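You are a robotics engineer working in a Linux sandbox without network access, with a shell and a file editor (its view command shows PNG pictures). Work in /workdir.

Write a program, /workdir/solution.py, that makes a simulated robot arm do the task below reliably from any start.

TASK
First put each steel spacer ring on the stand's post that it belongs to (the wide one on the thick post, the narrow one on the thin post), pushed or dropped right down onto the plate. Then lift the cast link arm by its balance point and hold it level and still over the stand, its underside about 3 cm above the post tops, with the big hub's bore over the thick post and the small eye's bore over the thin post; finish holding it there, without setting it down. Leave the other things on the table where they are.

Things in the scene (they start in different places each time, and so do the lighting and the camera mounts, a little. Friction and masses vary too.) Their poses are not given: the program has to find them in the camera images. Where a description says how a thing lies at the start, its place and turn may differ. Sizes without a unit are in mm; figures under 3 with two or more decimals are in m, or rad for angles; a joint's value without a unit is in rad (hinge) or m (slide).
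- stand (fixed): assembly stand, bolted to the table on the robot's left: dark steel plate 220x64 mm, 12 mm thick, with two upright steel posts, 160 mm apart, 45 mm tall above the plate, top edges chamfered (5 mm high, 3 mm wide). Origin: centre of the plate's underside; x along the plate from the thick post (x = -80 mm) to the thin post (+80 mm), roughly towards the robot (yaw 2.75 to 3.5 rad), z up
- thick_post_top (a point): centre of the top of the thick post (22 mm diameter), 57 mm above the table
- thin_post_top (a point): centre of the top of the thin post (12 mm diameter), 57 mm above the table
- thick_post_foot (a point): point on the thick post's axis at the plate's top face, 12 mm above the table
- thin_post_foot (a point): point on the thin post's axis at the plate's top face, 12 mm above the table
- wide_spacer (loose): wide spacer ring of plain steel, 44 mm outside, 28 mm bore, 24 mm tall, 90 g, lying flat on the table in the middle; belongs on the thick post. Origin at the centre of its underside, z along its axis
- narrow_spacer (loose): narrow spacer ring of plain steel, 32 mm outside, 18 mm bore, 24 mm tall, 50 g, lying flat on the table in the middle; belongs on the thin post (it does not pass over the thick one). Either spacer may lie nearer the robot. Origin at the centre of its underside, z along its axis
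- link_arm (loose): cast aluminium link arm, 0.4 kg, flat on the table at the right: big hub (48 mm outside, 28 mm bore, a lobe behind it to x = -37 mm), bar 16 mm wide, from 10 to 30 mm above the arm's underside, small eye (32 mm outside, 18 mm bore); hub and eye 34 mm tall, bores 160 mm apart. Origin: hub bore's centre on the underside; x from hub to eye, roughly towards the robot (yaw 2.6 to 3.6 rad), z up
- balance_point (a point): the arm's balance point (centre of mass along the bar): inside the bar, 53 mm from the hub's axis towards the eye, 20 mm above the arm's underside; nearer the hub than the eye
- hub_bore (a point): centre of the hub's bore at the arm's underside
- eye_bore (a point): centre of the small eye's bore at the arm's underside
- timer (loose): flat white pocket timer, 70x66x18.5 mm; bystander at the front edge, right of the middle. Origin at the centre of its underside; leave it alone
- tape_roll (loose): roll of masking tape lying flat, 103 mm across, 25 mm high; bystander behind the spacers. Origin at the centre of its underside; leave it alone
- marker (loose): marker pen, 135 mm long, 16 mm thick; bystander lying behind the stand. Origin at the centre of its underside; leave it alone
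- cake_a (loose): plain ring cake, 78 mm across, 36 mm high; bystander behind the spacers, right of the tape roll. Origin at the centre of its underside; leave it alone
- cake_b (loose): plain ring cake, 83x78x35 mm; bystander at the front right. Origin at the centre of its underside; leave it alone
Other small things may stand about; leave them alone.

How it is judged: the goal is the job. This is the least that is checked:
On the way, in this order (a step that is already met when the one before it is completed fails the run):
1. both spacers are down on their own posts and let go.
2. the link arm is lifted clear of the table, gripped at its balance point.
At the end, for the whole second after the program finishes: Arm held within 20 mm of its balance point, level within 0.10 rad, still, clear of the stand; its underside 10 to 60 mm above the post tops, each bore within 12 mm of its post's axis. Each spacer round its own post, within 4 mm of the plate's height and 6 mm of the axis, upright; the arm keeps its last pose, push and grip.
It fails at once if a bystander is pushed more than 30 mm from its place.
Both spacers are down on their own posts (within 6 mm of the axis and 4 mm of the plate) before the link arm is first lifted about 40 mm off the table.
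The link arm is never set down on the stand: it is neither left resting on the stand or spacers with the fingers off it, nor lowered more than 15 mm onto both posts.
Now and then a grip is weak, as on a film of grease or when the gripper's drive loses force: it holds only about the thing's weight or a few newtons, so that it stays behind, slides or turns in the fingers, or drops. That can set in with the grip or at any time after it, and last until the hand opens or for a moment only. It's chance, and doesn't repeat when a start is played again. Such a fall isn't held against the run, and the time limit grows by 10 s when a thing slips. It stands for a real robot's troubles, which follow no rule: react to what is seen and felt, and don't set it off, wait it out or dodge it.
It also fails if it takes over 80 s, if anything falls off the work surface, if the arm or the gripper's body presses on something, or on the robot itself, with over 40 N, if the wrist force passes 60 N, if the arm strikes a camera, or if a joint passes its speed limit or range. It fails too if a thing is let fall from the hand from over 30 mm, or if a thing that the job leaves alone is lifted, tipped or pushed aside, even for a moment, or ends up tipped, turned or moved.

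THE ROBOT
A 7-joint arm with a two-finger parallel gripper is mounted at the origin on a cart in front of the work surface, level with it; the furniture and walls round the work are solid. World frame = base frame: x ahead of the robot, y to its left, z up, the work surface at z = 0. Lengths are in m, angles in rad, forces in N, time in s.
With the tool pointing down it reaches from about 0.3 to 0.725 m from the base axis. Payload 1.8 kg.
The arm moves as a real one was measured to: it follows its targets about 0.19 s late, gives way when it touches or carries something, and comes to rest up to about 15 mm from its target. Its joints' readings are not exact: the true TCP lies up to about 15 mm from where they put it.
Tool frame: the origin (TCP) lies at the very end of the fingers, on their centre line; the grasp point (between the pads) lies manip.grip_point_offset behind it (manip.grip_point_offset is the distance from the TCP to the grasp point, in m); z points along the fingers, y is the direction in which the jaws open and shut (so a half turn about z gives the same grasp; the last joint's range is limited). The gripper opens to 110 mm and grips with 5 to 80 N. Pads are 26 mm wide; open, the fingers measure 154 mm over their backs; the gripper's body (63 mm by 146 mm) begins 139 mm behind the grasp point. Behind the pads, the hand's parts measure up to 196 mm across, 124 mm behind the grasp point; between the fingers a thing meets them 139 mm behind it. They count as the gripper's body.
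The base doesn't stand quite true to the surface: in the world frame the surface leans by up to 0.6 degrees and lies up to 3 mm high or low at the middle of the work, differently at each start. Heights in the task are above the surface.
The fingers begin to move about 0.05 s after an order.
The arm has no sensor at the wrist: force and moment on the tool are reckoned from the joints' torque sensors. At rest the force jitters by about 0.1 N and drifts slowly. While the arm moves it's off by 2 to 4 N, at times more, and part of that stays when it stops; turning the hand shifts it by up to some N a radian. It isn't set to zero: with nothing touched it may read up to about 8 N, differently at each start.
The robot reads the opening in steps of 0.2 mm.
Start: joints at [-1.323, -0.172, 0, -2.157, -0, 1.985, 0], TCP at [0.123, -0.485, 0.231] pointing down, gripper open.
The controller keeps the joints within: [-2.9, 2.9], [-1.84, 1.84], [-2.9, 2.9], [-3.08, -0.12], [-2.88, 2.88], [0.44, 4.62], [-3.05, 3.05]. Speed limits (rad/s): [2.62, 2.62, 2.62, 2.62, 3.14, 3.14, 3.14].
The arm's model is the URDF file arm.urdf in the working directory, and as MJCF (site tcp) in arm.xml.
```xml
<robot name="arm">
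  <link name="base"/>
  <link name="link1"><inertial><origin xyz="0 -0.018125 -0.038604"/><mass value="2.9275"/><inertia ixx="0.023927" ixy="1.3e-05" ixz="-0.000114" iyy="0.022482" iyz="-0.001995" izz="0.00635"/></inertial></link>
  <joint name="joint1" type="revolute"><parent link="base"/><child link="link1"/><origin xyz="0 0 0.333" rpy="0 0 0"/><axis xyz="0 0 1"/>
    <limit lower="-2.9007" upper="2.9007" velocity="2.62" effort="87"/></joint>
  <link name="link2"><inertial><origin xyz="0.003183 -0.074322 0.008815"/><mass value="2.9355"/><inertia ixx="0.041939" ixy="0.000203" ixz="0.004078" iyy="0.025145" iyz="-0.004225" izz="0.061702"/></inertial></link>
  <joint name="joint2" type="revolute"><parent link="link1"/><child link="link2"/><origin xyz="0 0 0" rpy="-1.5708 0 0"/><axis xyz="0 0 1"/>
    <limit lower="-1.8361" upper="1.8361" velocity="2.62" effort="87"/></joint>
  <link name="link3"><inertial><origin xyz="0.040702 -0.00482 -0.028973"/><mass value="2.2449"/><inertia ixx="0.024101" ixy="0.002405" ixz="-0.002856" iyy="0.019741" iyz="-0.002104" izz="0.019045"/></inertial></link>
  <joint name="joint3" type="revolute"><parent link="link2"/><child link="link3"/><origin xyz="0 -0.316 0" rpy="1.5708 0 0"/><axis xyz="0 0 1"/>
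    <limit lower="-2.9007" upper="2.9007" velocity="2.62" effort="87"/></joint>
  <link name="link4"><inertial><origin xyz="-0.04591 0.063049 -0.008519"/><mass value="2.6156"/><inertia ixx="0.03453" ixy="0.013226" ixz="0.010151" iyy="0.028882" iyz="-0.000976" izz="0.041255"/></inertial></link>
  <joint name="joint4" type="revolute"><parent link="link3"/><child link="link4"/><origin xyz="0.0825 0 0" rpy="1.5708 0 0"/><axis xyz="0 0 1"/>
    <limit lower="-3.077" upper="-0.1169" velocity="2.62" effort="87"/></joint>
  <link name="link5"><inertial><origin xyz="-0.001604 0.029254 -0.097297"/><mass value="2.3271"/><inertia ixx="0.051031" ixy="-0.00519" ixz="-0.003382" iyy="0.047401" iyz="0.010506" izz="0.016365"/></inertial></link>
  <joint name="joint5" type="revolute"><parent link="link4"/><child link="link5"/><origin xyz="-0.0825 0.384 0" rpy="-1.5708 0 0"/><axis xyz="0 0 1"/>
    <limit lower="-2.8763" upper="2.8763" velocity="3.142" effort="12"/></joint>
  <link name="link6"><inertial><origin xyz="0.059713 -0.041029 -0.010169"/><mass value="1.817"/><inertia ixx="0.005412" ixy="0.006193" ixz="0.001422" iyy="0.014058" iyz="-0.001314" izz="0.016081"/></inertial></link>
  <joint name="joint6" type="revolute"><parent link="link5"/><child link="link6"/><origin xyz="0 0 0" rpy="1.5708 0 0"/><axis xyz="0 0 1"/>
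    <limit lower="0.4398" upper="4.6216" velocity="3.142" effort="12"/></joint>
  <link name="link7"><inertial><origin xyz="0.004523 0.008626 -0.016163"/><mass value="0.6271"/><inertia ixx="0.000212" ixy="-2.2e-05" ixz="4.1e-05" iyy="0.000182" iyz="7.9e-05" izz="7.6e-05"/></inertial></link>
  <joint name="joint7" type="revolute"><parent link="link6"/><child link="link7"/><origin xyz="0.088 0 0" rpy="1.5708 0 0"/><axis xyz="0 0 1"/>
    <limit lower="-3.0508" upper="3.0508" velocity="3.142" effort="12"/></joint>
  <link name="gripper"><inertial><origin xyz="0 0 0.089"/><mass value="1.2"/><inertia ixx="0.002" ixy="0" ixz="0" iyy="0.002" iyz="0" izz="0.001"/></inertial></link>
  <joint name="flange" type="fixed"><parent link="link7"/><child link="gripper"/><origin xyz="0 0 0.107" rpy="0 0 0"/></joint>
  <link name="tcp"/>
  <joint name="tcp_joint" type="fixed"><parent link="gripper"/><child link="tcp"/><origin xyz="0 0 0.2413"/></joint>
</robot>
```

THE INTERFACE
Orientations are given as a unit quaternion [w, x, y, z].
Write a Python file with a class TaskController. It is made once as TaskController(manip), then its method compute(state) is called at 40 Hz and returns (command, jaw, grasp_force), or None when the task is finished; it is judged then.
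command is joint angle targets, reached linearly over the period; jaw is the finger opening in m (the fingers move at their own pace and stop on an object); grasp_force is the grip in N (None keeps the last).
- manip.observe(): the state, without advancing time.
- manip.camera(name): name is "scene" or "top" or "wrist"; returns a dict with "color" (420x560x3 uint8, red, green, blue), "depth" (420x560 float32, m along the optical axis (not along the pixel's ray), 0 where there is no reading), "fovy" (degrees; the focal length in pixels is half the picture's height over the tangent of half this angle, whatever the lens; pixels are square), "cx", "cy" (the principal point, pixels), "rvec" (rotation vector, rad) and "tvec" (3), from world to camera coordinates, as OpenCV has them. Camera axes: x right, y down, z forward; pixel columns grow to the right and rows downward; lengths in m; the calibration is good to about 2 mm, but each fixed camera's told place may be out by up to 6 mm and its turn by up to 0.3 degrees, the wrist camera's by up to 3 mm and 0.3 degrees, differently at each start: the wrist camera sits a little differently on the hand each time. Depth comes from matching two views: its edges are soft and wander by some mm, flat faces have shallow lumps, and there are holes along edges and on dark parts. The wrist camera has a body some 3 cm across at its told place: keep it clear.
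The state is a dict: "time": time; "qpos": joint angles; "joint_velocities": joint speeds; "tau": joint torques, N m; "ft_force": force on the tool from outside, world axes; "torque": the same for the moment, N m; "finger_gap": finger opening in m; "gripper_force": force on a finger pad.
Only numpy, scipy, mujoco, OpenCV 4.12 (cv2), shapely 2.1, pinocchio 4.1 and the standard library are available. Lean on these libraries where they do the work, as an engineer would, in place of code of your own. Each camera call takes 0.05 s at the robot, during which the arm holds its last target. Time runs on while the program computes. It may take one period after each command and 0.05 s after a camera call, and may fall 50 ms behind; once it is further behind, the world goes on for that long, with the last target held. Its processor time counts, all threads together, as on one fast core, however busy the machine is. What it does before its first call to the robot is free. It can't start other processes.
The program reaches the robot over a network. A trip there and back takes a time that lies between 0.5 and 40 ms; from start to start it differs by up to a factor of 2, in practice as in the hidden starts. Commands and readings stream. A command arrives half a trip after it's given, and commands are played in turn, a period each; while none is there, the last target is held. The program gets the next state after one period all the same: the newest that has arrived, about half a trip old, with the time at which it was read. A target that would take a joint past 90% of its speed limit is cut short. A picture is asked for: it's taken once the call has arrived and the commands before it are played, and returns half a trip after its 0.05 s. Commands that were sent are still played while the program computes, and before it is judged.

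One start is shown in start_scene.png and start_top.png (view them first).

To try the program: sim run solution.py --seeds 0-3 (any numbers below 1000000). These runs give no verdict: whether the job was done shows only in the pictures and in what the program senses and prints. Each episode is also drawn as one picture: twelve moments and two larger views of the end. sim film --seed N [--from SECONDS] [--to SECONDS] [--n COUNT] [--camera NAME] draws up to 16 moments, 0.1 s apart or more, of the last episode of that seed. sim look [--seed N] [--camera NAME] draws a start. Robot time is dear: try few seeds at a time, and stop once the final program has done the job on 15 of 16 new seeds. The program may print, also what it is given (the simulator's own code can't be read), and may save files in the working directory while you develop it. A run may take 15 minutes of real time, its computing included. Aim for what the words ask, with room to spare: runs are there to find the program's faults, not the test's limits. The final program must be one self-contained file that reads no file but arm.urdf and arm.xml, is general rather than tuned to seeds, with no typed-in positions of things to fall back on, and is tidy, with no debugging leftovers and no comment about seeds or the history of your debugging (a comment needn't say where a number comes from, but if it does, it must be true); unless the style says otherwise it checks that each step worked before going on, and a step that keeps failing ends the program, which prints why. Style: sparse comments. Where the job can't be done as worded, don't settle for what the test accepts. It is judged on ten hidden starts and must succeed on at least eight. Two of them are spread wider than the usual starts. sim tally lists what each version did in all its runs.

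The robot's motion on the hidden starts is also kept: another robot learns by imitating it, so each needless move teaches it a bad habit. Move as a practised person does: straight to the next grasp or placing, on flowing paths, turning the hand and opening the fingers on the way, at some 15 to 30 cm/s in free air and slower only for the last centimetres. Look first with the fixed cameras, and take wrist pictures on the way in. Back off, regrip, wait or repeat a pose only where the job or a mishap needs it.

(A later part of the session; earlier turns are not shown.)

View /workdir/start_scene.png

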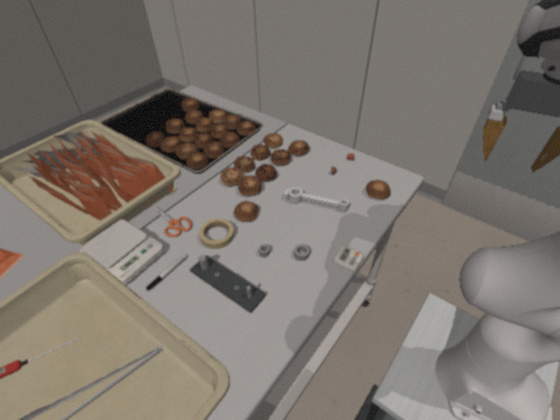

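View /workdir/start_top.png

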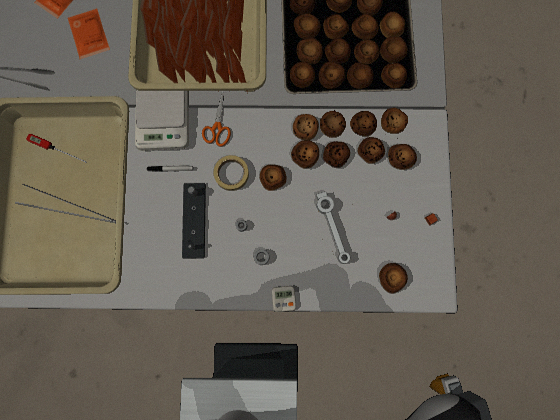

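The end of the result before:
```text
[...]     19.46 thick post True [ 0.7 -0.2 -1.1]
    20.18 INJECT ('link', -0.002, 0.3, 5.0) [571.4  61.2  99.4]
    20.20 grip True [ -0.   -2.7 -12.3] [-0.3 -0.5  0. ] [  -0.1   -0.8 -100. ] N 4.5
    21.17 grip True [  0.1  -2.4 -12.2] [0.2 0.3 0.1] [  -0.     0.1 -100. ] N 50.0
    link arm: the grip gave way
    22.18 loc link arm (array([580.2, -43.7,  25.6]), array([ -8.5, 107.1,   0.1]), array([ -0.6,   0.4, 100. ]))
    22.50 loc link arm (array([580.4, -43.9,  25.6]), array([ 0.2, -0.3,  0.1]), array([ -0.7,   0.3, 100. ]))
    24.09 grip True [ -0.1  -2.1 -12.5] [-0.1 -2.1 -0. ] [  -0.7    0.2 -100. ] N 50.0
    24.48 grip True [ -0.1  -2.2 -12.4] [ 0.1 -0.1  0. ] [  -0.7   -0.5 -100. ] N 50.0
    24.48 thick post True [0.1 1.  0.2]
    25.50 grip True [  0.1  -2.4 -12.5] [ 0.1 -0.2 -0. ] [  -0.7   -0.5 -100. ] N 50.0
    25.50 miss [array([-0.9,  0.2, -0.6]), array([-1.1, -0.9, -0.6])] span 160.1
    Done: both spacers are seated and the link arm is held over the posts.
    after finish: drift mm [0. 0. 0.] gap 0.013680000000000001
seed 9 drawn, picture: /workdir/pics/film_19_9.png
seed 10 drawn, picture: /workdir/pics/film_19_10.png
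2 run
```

```bash
cd /workdir; awk 'length>120' solution.py; md5sum solution.py; sim run solution.py --seeds 100-103; sim run solution.py --seeds 104-107
cat > dev/ends.py <<'E'
import sys,glob,cv2,numpy as np,os
T=[]
for s in range(int(sys.argv[1]),int(sys.argv[2])+1):
    a=cv2.imread(max(glob.glob(f'pics/film_*_{s}.png'),key=os.path.getmtime))
    t=np.vstack([np.hstack([a[:225,:300],a[450:675,300:600],a[450:675,900:]]),np.hstack([a[675:1050,150:450],a[675:1050,600:]])]);T.append(cv2.putText(t,str(s),(5,260),0,1,(0,0,255),2))
cv2.imwrite(sys.argv[3],np.vstack([np.hstack(T[i:i+2]) for i in range(0,len(T),2)]))
E
python dev/ends.py 100 103 dev/e1.png; python dev/ends.py 104 107 dev/e2.png
```

View /workdir/dev/e1.png

View /workdir/dev/e2.png

```text
7ba6f0ce172a1fb44a1bf2452d2ee821  solution.py
seed 100: ran (19.31 s, 0.6 s of it while the program computed)
  peaks (forces smoothed over 0.04 s; joint_speed as a share of its limit): {'wrist_N': 5.88, 'joint_speed': 0.39}
  printed:
    Done: both spacers are seated and the link arm is held over the posts.
seed 101: ran (19.77 s, 0.57 s of it while the program computed)
  peaks (forces smoothed over 0.04 s; joint_speed as a share of its limit): {'wrist_N': 5.92, 'joint_speed': 0.3}
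  printed:
    Done: both spacers are seated and the link arm is held over the posts.
seed 102: ran (20.3 s, 0.57 s of it while the program computed)
  peaks (forces smoothed over 0.04 s; joint_speed as a share of its limit): {'wrist_N': 5.52, 'joint_speed': 0.35}
  printed:
    Done: both spacers are seated and the link arm is held over the posts.
seed 103: ran (19.74 s, 0.6 s of it while the program computed)
  peaks (forces smoothed over 0.04 s; joint_speed as a share of its limit): {'wrist_N': 5.13, 'joint_speed': 0.46}
  printed:
    Done: both spacers are seated and the link arm is held over the posts.
seed 100 drawn, picture: /workdir/pics/film_23_100.png
seed 101 drawn, picture: /workdir/pics/film_23_101.png
seed 102 drawn, picture: /workdir/pics/film_23_102.png
seed 103 drawn, picture: /workdir/pics/film_23_103.png
4 run
seed 104: ran (20.18 s, 0.5 s of it while the program computed)
  peaks (forces smoothed over 0.04 s; joint_speed as a share of its limit): {'wrist_N': 5.41, 'joint_speed': 0.29}
  printed:
    Done: both spacers are seated and the link arm is held over the posts.
seed 105: ran (19.96 s, 0.47 s of it while the program computed)
  peaks (forces smoothed over 0.04 s; joint_speed as a share of its limit): {'wrist_N': 4.78, 'joint_speed': 0.34}
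  printed:
    Done: both spacers are seated and the link arm is held over the posts.
seed 106: ran (19.67 s, 0.62 s of it while the program computed)
  peaks (forces smoothed over 0.04 s; joint_speed as a share of its limit): {'wrist_N': 4.36, 'joint_speed': 0.29}
  printed:
    Done: both spacers are seated and the link arm is held over the posts.
seed 107: ran (23.42 s, 0.53 s of it while the program computed)
  peaks (forces smoothed over 0.04 s; joint_speed as a share of its limit): {'wrist_N': 6.1, 'joint_speed': 0.52}
  printed:
    link arm: it slipped out of the fingers
    Done: both spacers are seated and the link arm is held over the posts.
seed 104 drawn, picture: /workdir/pics/film_27_104.png
seed 105 drawn, picture: /workdir/pics/film_27_105.png
seed 106 drawn, picture: /workdir/pics/film_27_106.png
seed 107 drawn, picture: /workdir/pics/film_27_107.png
4 run
```

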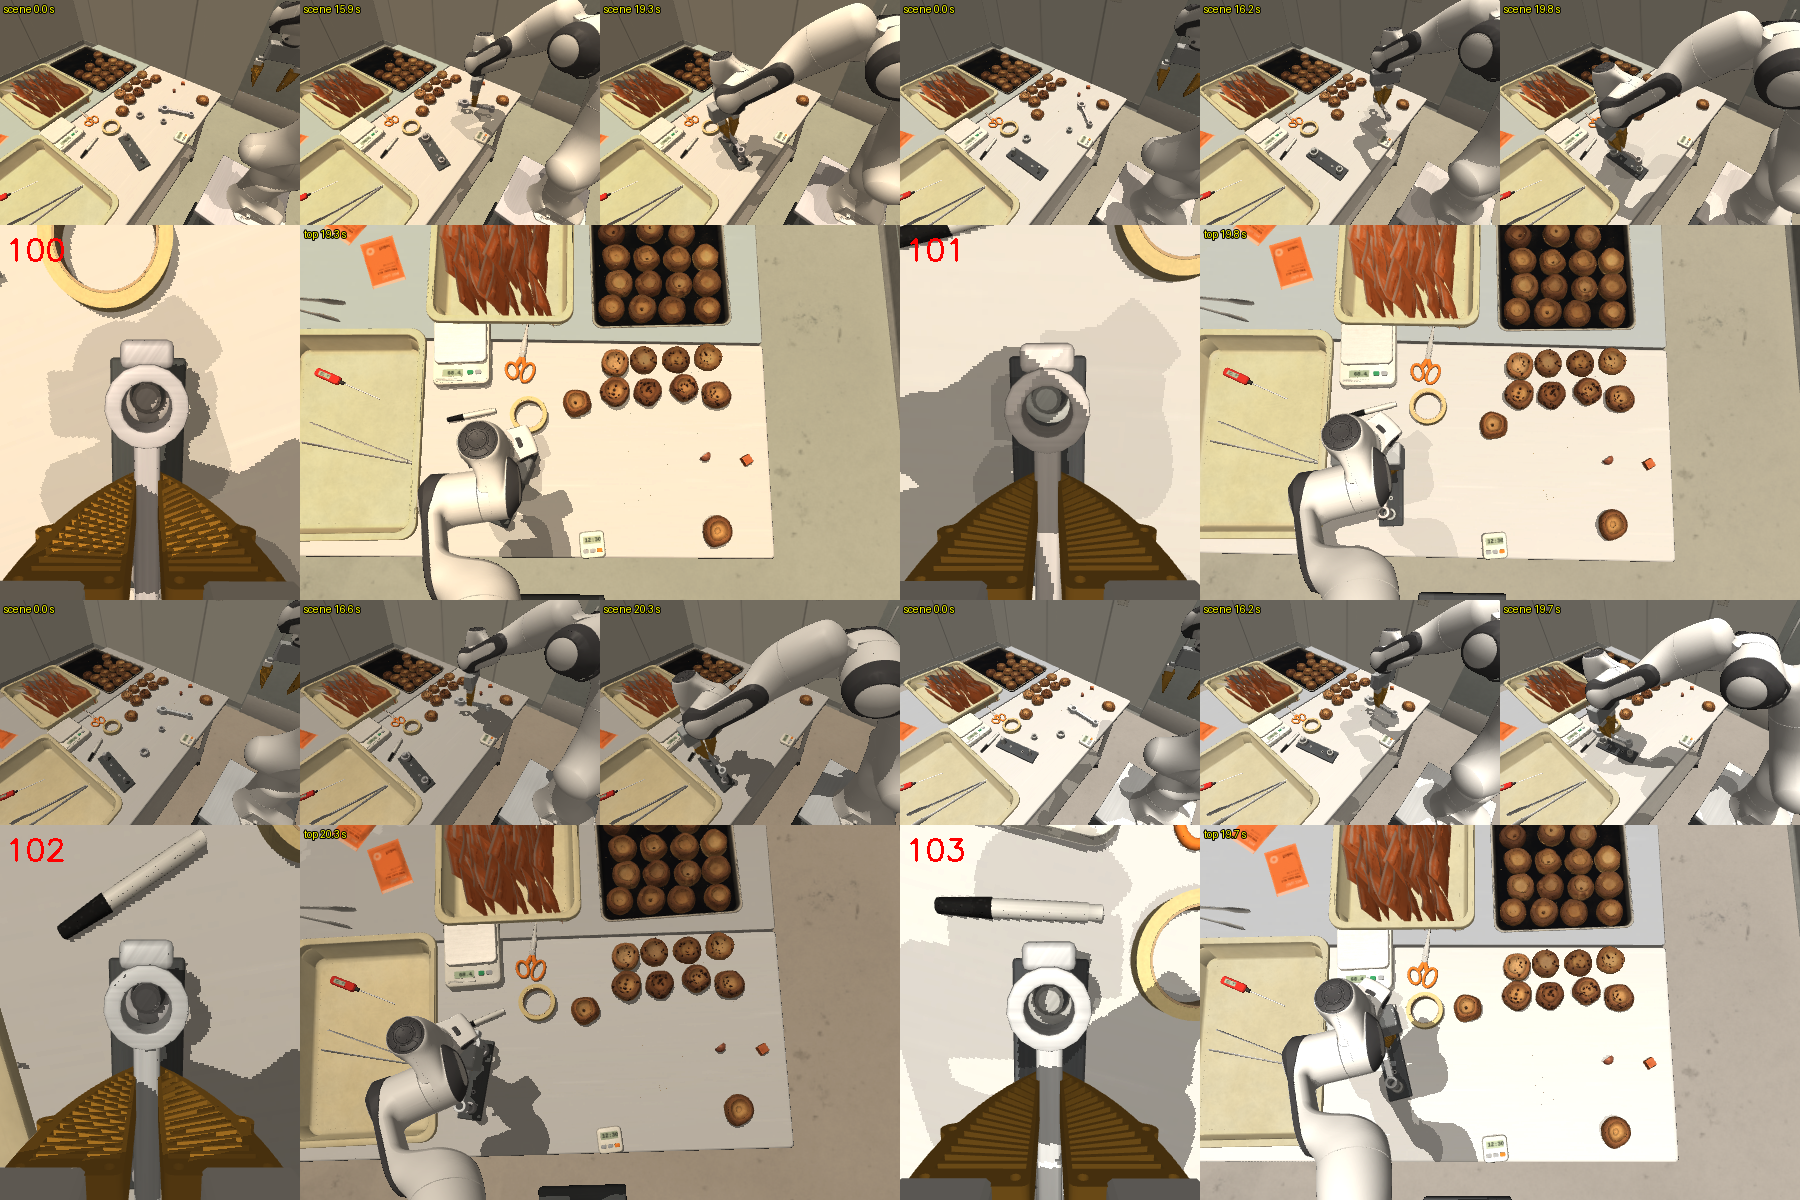

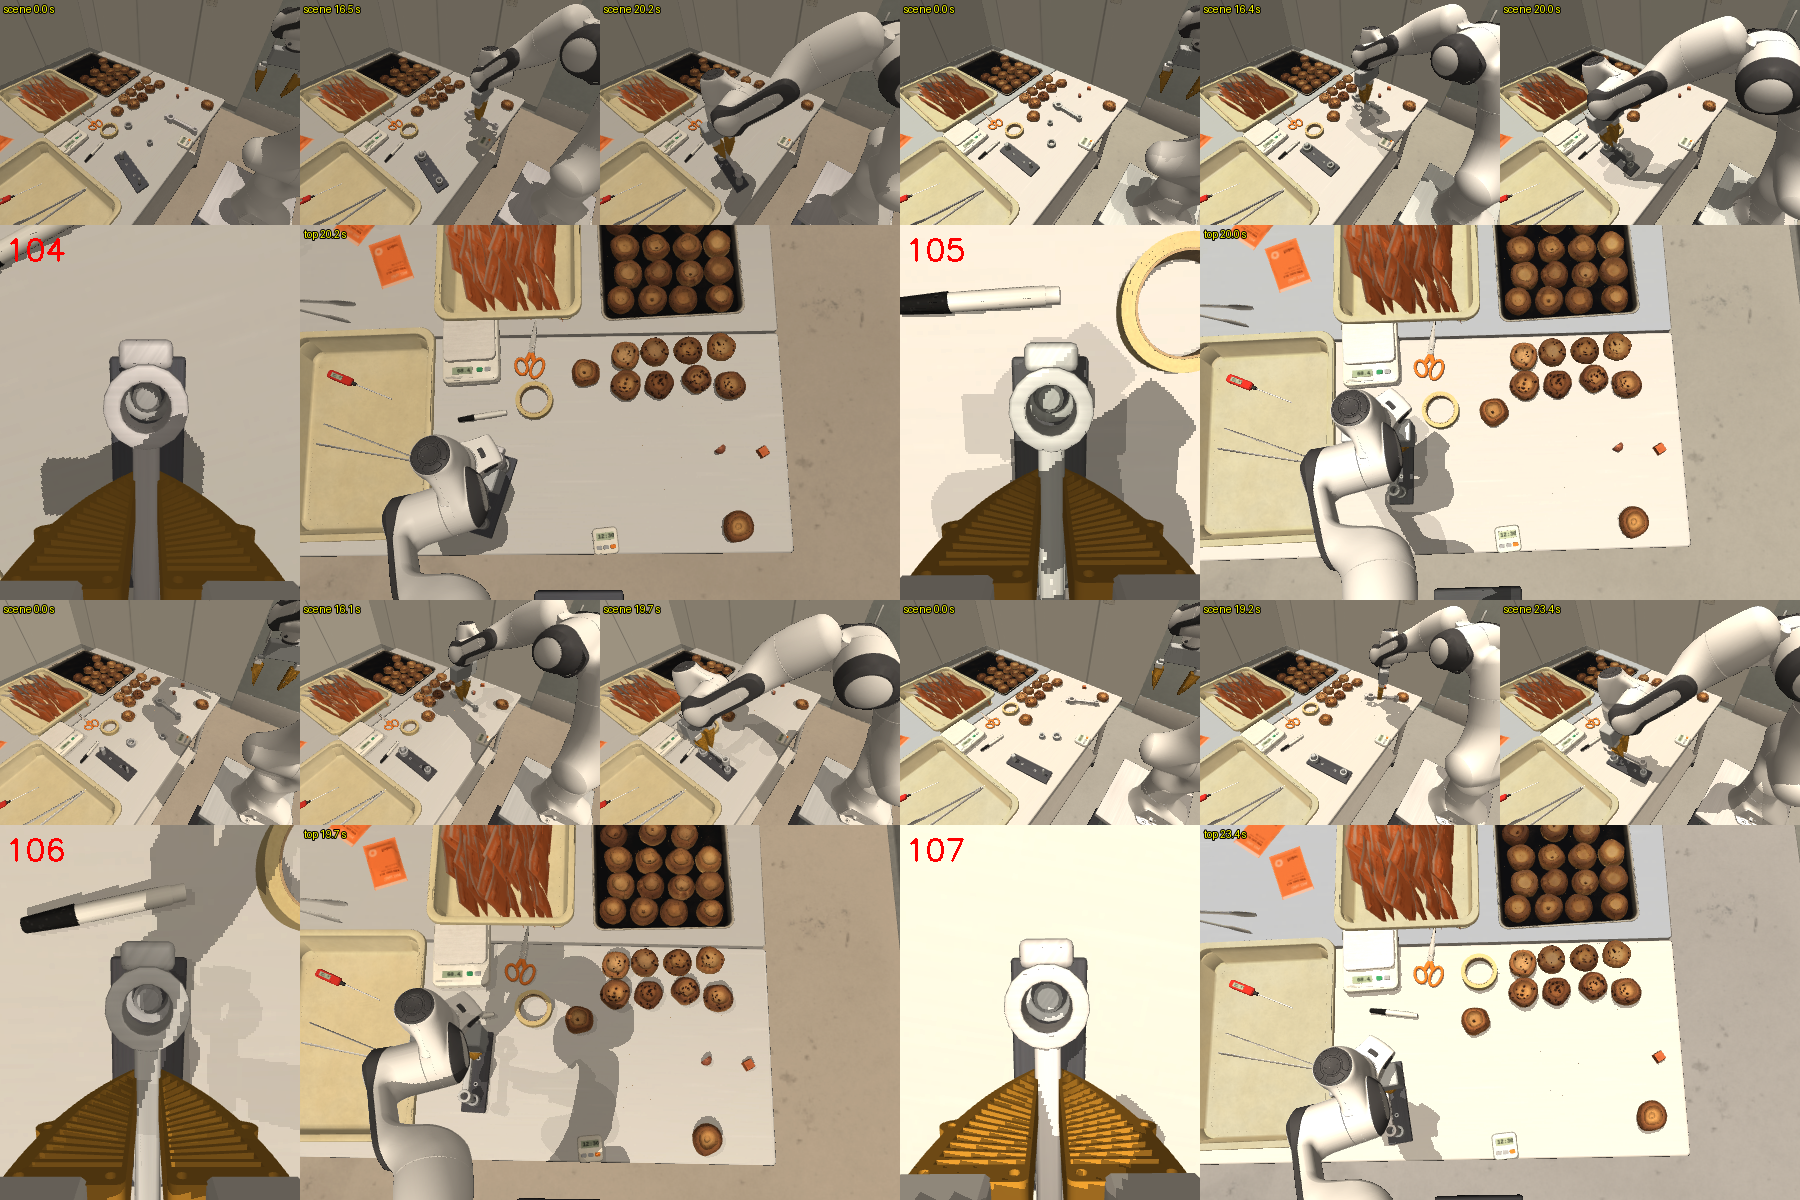

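```bash
cd /workdir; sim look --seed 107 --camera top; sim film --seed 107 --from 15 --to 20 --n 12
```

```text
picture: /workdir/pics/look_1.png
picture: /workdir/pics/part_0_107.png
```

View /workdir/pics/look_1.png

View /workdir/pics/part_0_107.png

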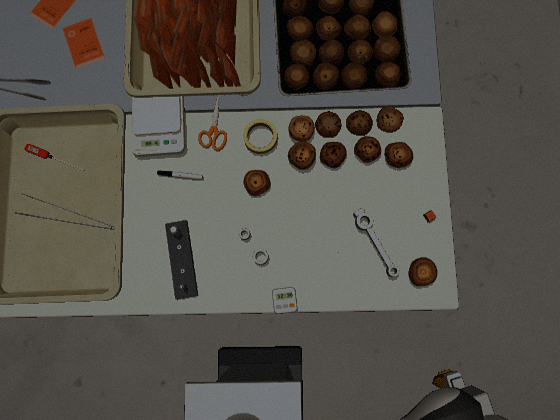

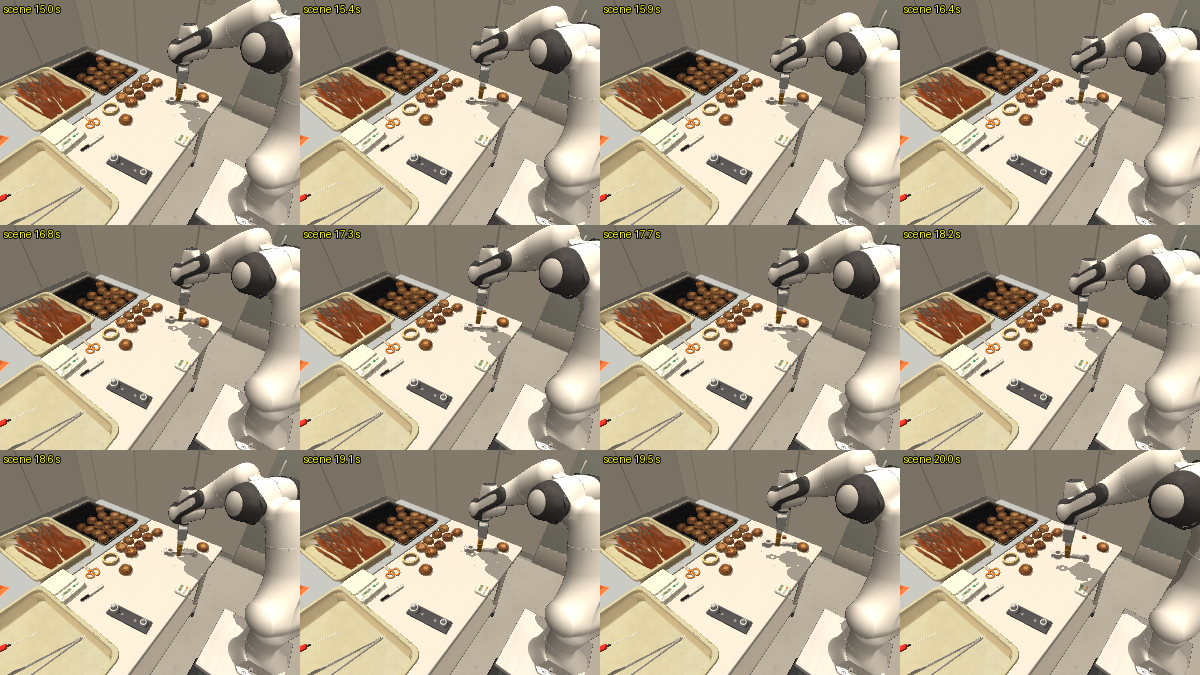

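```bash
cd /workdir; sim run solution.py --seeds 108-111; sim run solution.py --seeds 112-115; python dev/ends.py 108 111 dev/e1.png; python dev/ends.py 112 115 dev/e2.png
```

View /workdir/dev/e1.png

View /workdir/dev/e2.png

```text
seed 108: ran (21.67 s, 0.46 s of it while the program computed)
  peaks (forces smoothed over 0.04 s; joint_speed as a share of its limit): {'wrist_N': 5.8, 'joint_speed': 0.49}
  printed:
    Done: both spacers are seated and the link arm is held over the posts.
seed 109: ran (20.1 s, 0.47 s of it while the program computed)
  peaks (forces smoothed over 0.04 s; joint_speed as a share of its limit): {'wrist_N': 4.53, 'joint_speed': 0.49}
  printed:
    Done: both spacers are seated and the link arm is held over the posts.
seed 110: ran (20.13 s, 0.47 s of it while the program computed)
  peaks (forces smoothed over 0.04 s; joint_speed as a share of its limit): {'wrist_N': 5.62, 'joint_speed': 0.42}
  printed:
    Done: both spacers are seated and the link arm is held over the posts.
seed 111: ran (21.92 s, 0.48 s of it while the program computed)
  peaks (forces smoothed over 0.04 s; joint_speed as a share of its limit): {'wrist_N': 6.11, 'joint_speed': 0.31}
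  printed:
    Done: both spacers are seated and the link arm is held over the posts.
seed 108 drawn, picture: /workdir/pics/film_31_108.png
seed 109 drawn, picture: /workdir/pics/film_31_109.png
seed 110 drawn, picture: /workdir/pics/film_31_110.png
seed 111 drawn, picture: /workdir/pics/film_31_111.png
4 run
seed 112: ran (20.22 s, 0.45 s of it while the program computed)
  peaks (forces smoothed over 0.04 s; joint_speed as a share of its limit): {'wrist_N': 4.51, 'joint_speed': 0.49}
  printed:
    Done: both spacers are seated and the link arm is held over the posts.
seed 113: ran (20.38 s, 0.47 s of it while the program computed)
  peaks (forces smoothed over 0.04 s; joint_speed as a share of its limit): {'wrist_N': 4.55, 'joint_speed': 0.25}
  printed:
    Done: both spacers are seated and the link arm is held over the posts.
seed 114: ran (18.93 s, 0.47 s of it while the program computed)
  peaks (forces smoothed over 0.04 s; joint_speed as a share of its limit): {'wrist_N': 4.92, 'joint_speed': 0.31}
  printed:
    Done: both spacers are seated and the link arm is held over the posts.
seed 115: ran (20.37 s, 0.5 s of it while the program computed)
  peaks (forces smoothed over 0.04 s; joint_speed as a share of its limit): {'wrist_N': 4.4, 'joint_speed': 0.3}
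  printed:
    Done: both spacers are seated and the link arm is held over the posts.
seed 112 drawn, picture: /workdir/pics/film_35_112.png
seed 113 drawn, picture: /workdir/pics/film_35_113.png
seed 114 drawn, picture: /workdir/pics/film_35_114.png
seed 115 drawn, picture: /workdir/pics/film_35_115.png
4 run
```

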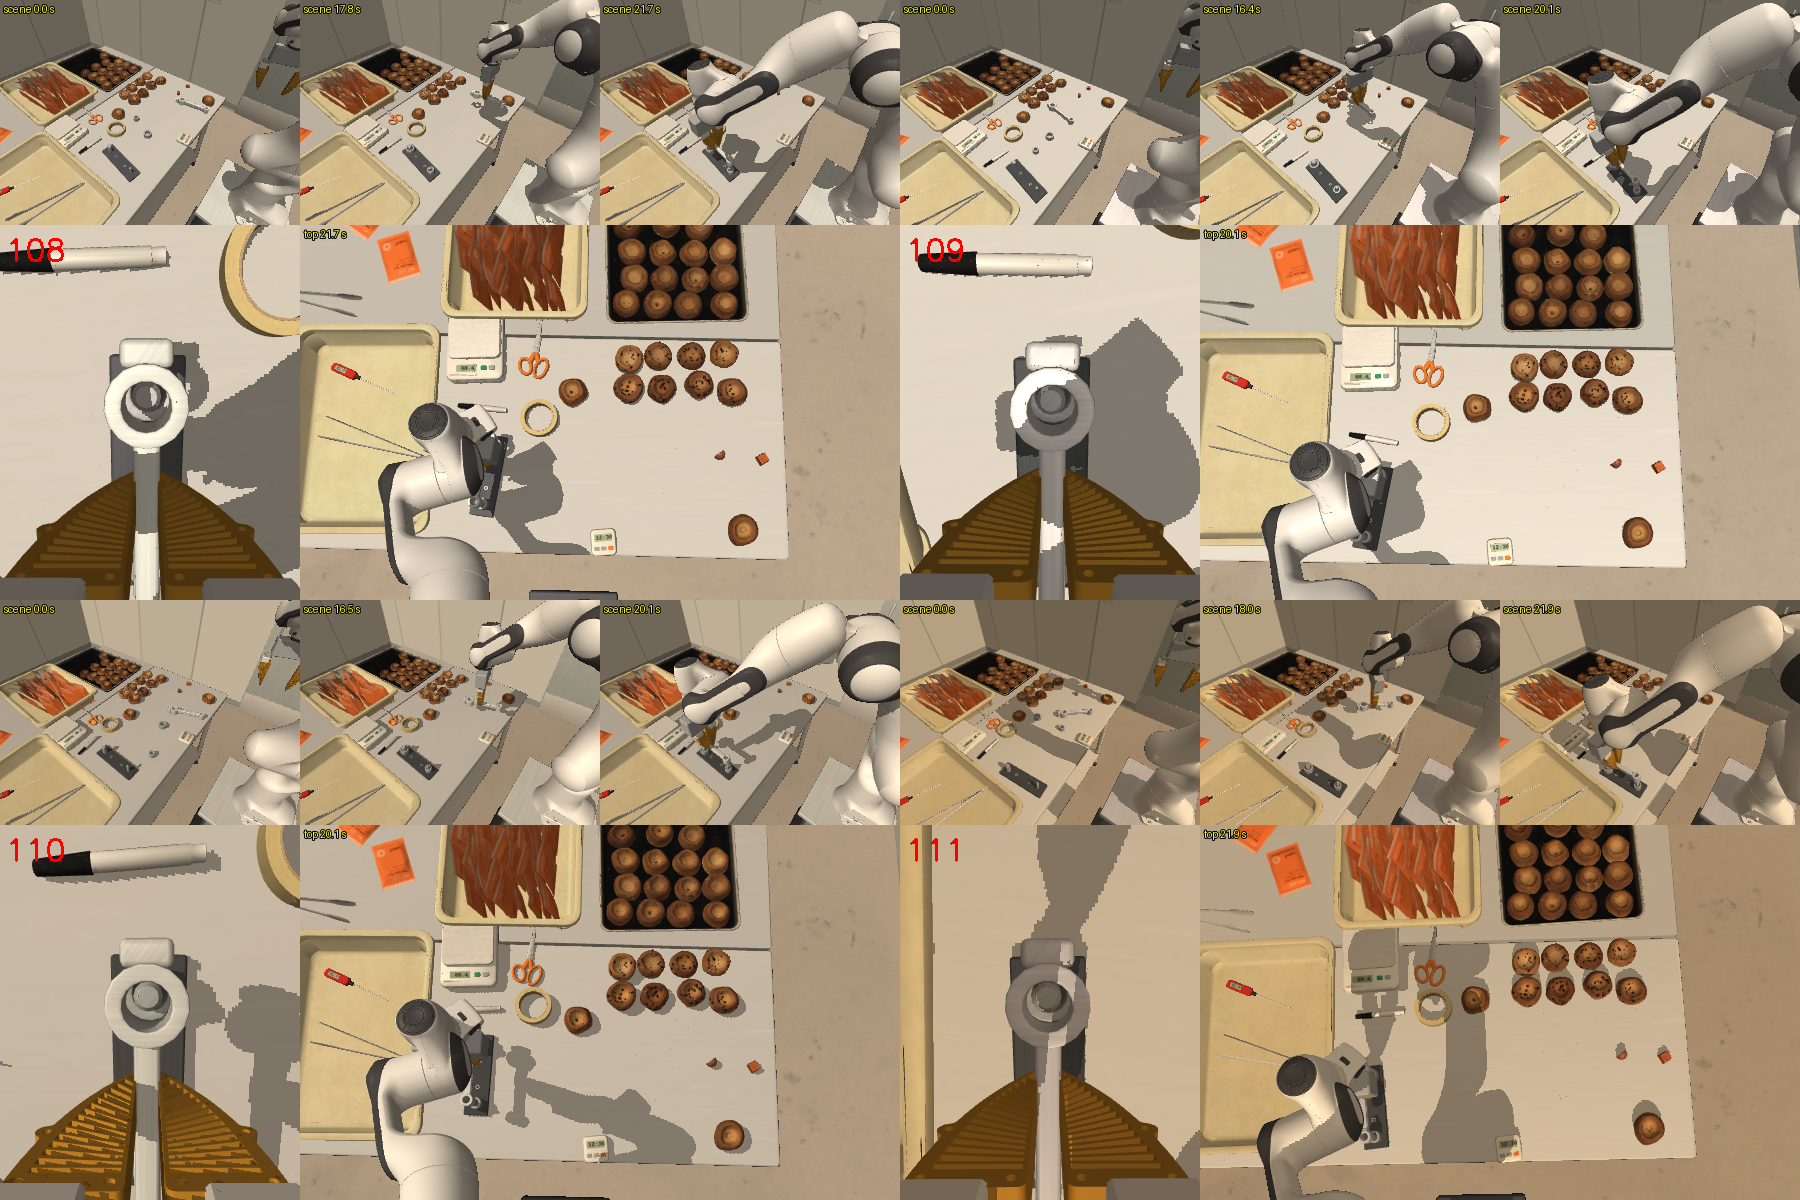

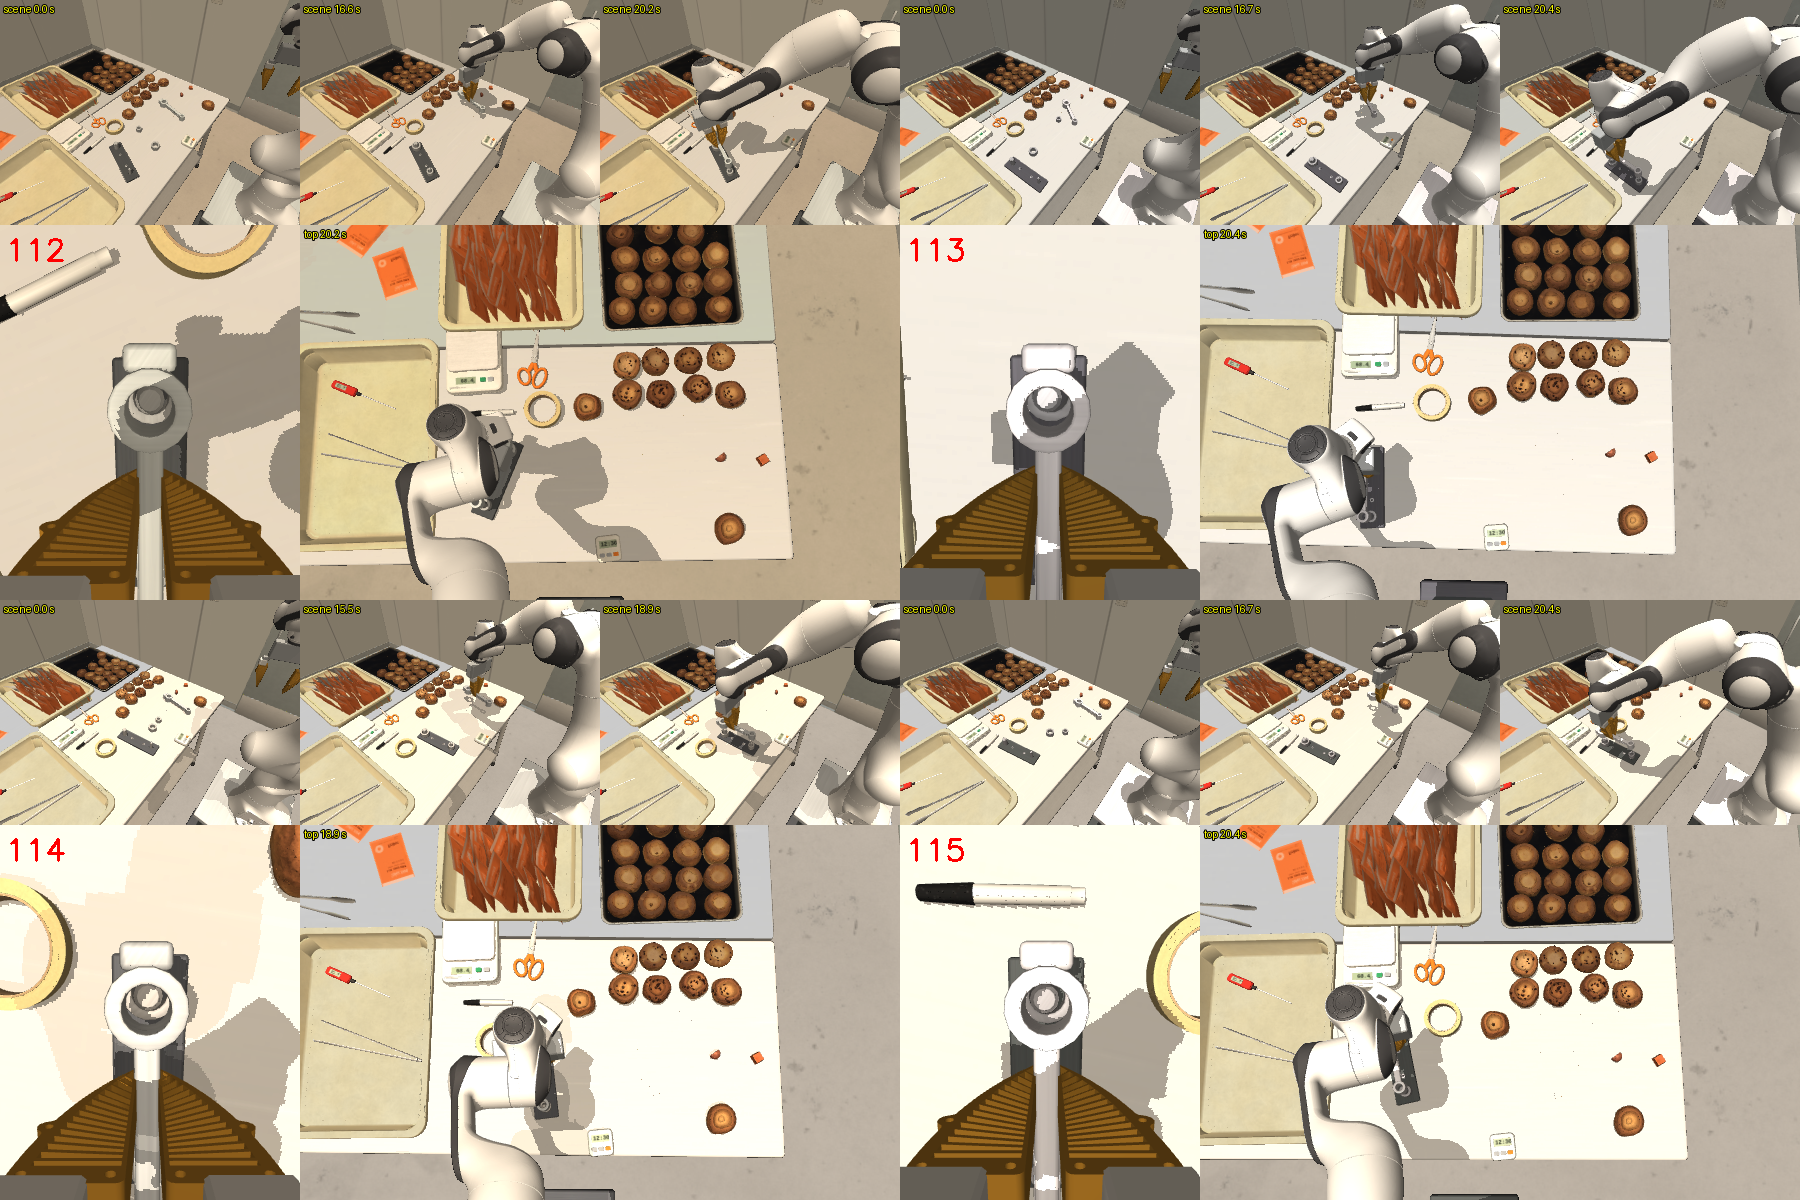

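```bash
cd /workdir; md5sum solution.py; wc -l solution.py; grep -n '#\|open(' solution.py; sim tally | tail -25; rm -rf logs dev __pycache__; ls
```

```text
7ba6f0ce172a1fb44a1bf2452d2ee821  solution.py
873 solution.py
21:WORK_CENTRE, WORK_RADIUS = np.array([0.55, -0.05]), 0.42  # the square that is searched
28:SPACER_DEPTH, LINK_DEPTH = 0.005, 0.013  # fingertips beyond the part's origin
73:# Each part gives its shape as a signed distance. `rest` is its origin's height above the table,
74:# `top` its height above the origin, `reach` its radius and `area` the area of its top.
85:        self.shut = post.width + 0.004  # if the spacer is lost, the fingers still clear the post
232:        new = inside & (self.heights > 1.4 * ground + 0.005)  # the map flattens narrow things
432:        self.grip = None  # pose of the held part in the hand
471:    # Seeing
497:        self.path.now += 0.04  # the arm coasts on while the picture is taken
582:    # Moving
650:    # Planning
671:            # Half of the tilt is taken up at the grasp, the other half at the post.
739:    # Steps of the job
version 1, dev/dump.py: 4 runs, on seeds 0-3; peak wrist force 0 N, highest fall 0 mm, largest shift of a thing to be left alone 0 mm
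version 2, dev/probe.py: 2 runs, on seeds 0-1; peak wrist force 2 N, highest fall 0 mm, largest shift of a thing to be left alone 0 mm
version 3, dev/logged.py: 1 runs, on seeds 0; peak wrist force 5 N, highest fall 0 mm, largest shift of a thing to be left alone 0 mm
version 4, dev/logged.py: 4 runs, on seeds 1-4; peak wrist force 6 N, highest fall 0 mm, largest shift of a thing to be left alone 0 mm
version 5, dev/logged.py: 2 runs, on seeds 5-6; peak wrist force 6 N, highest fall 51 mm, largest shift of a thing to be left alone 0 mm
version 6, dev/logged.py: 2 runs, on seeds 6-7; peak wrist force 17 N, highest fall 53 mm, largest shift of a thing to be left alone 0 mm
version 7, dev/logged.py: 2 runs, on seeds 7-8; peak wrist force 11 N, highest fall 48 mm, largest shift of a thing to be left alone 0 mm
version 8, dev/logged.py: 2 runs, on seeds 9-10; peak wrist force 6 N, highest fall 0 mm, largest shift of a thing to be left alone 0 mm
version 9, solution.py as it stands: 16 runs, on seeds 100-115; peak wrist force 6 N, highest fall 23 mm, largest shift of a thing to be left alone 0 mm
arm.urdf
arm.xml
pics
solution.py
start_scene.png
start_top.png
```

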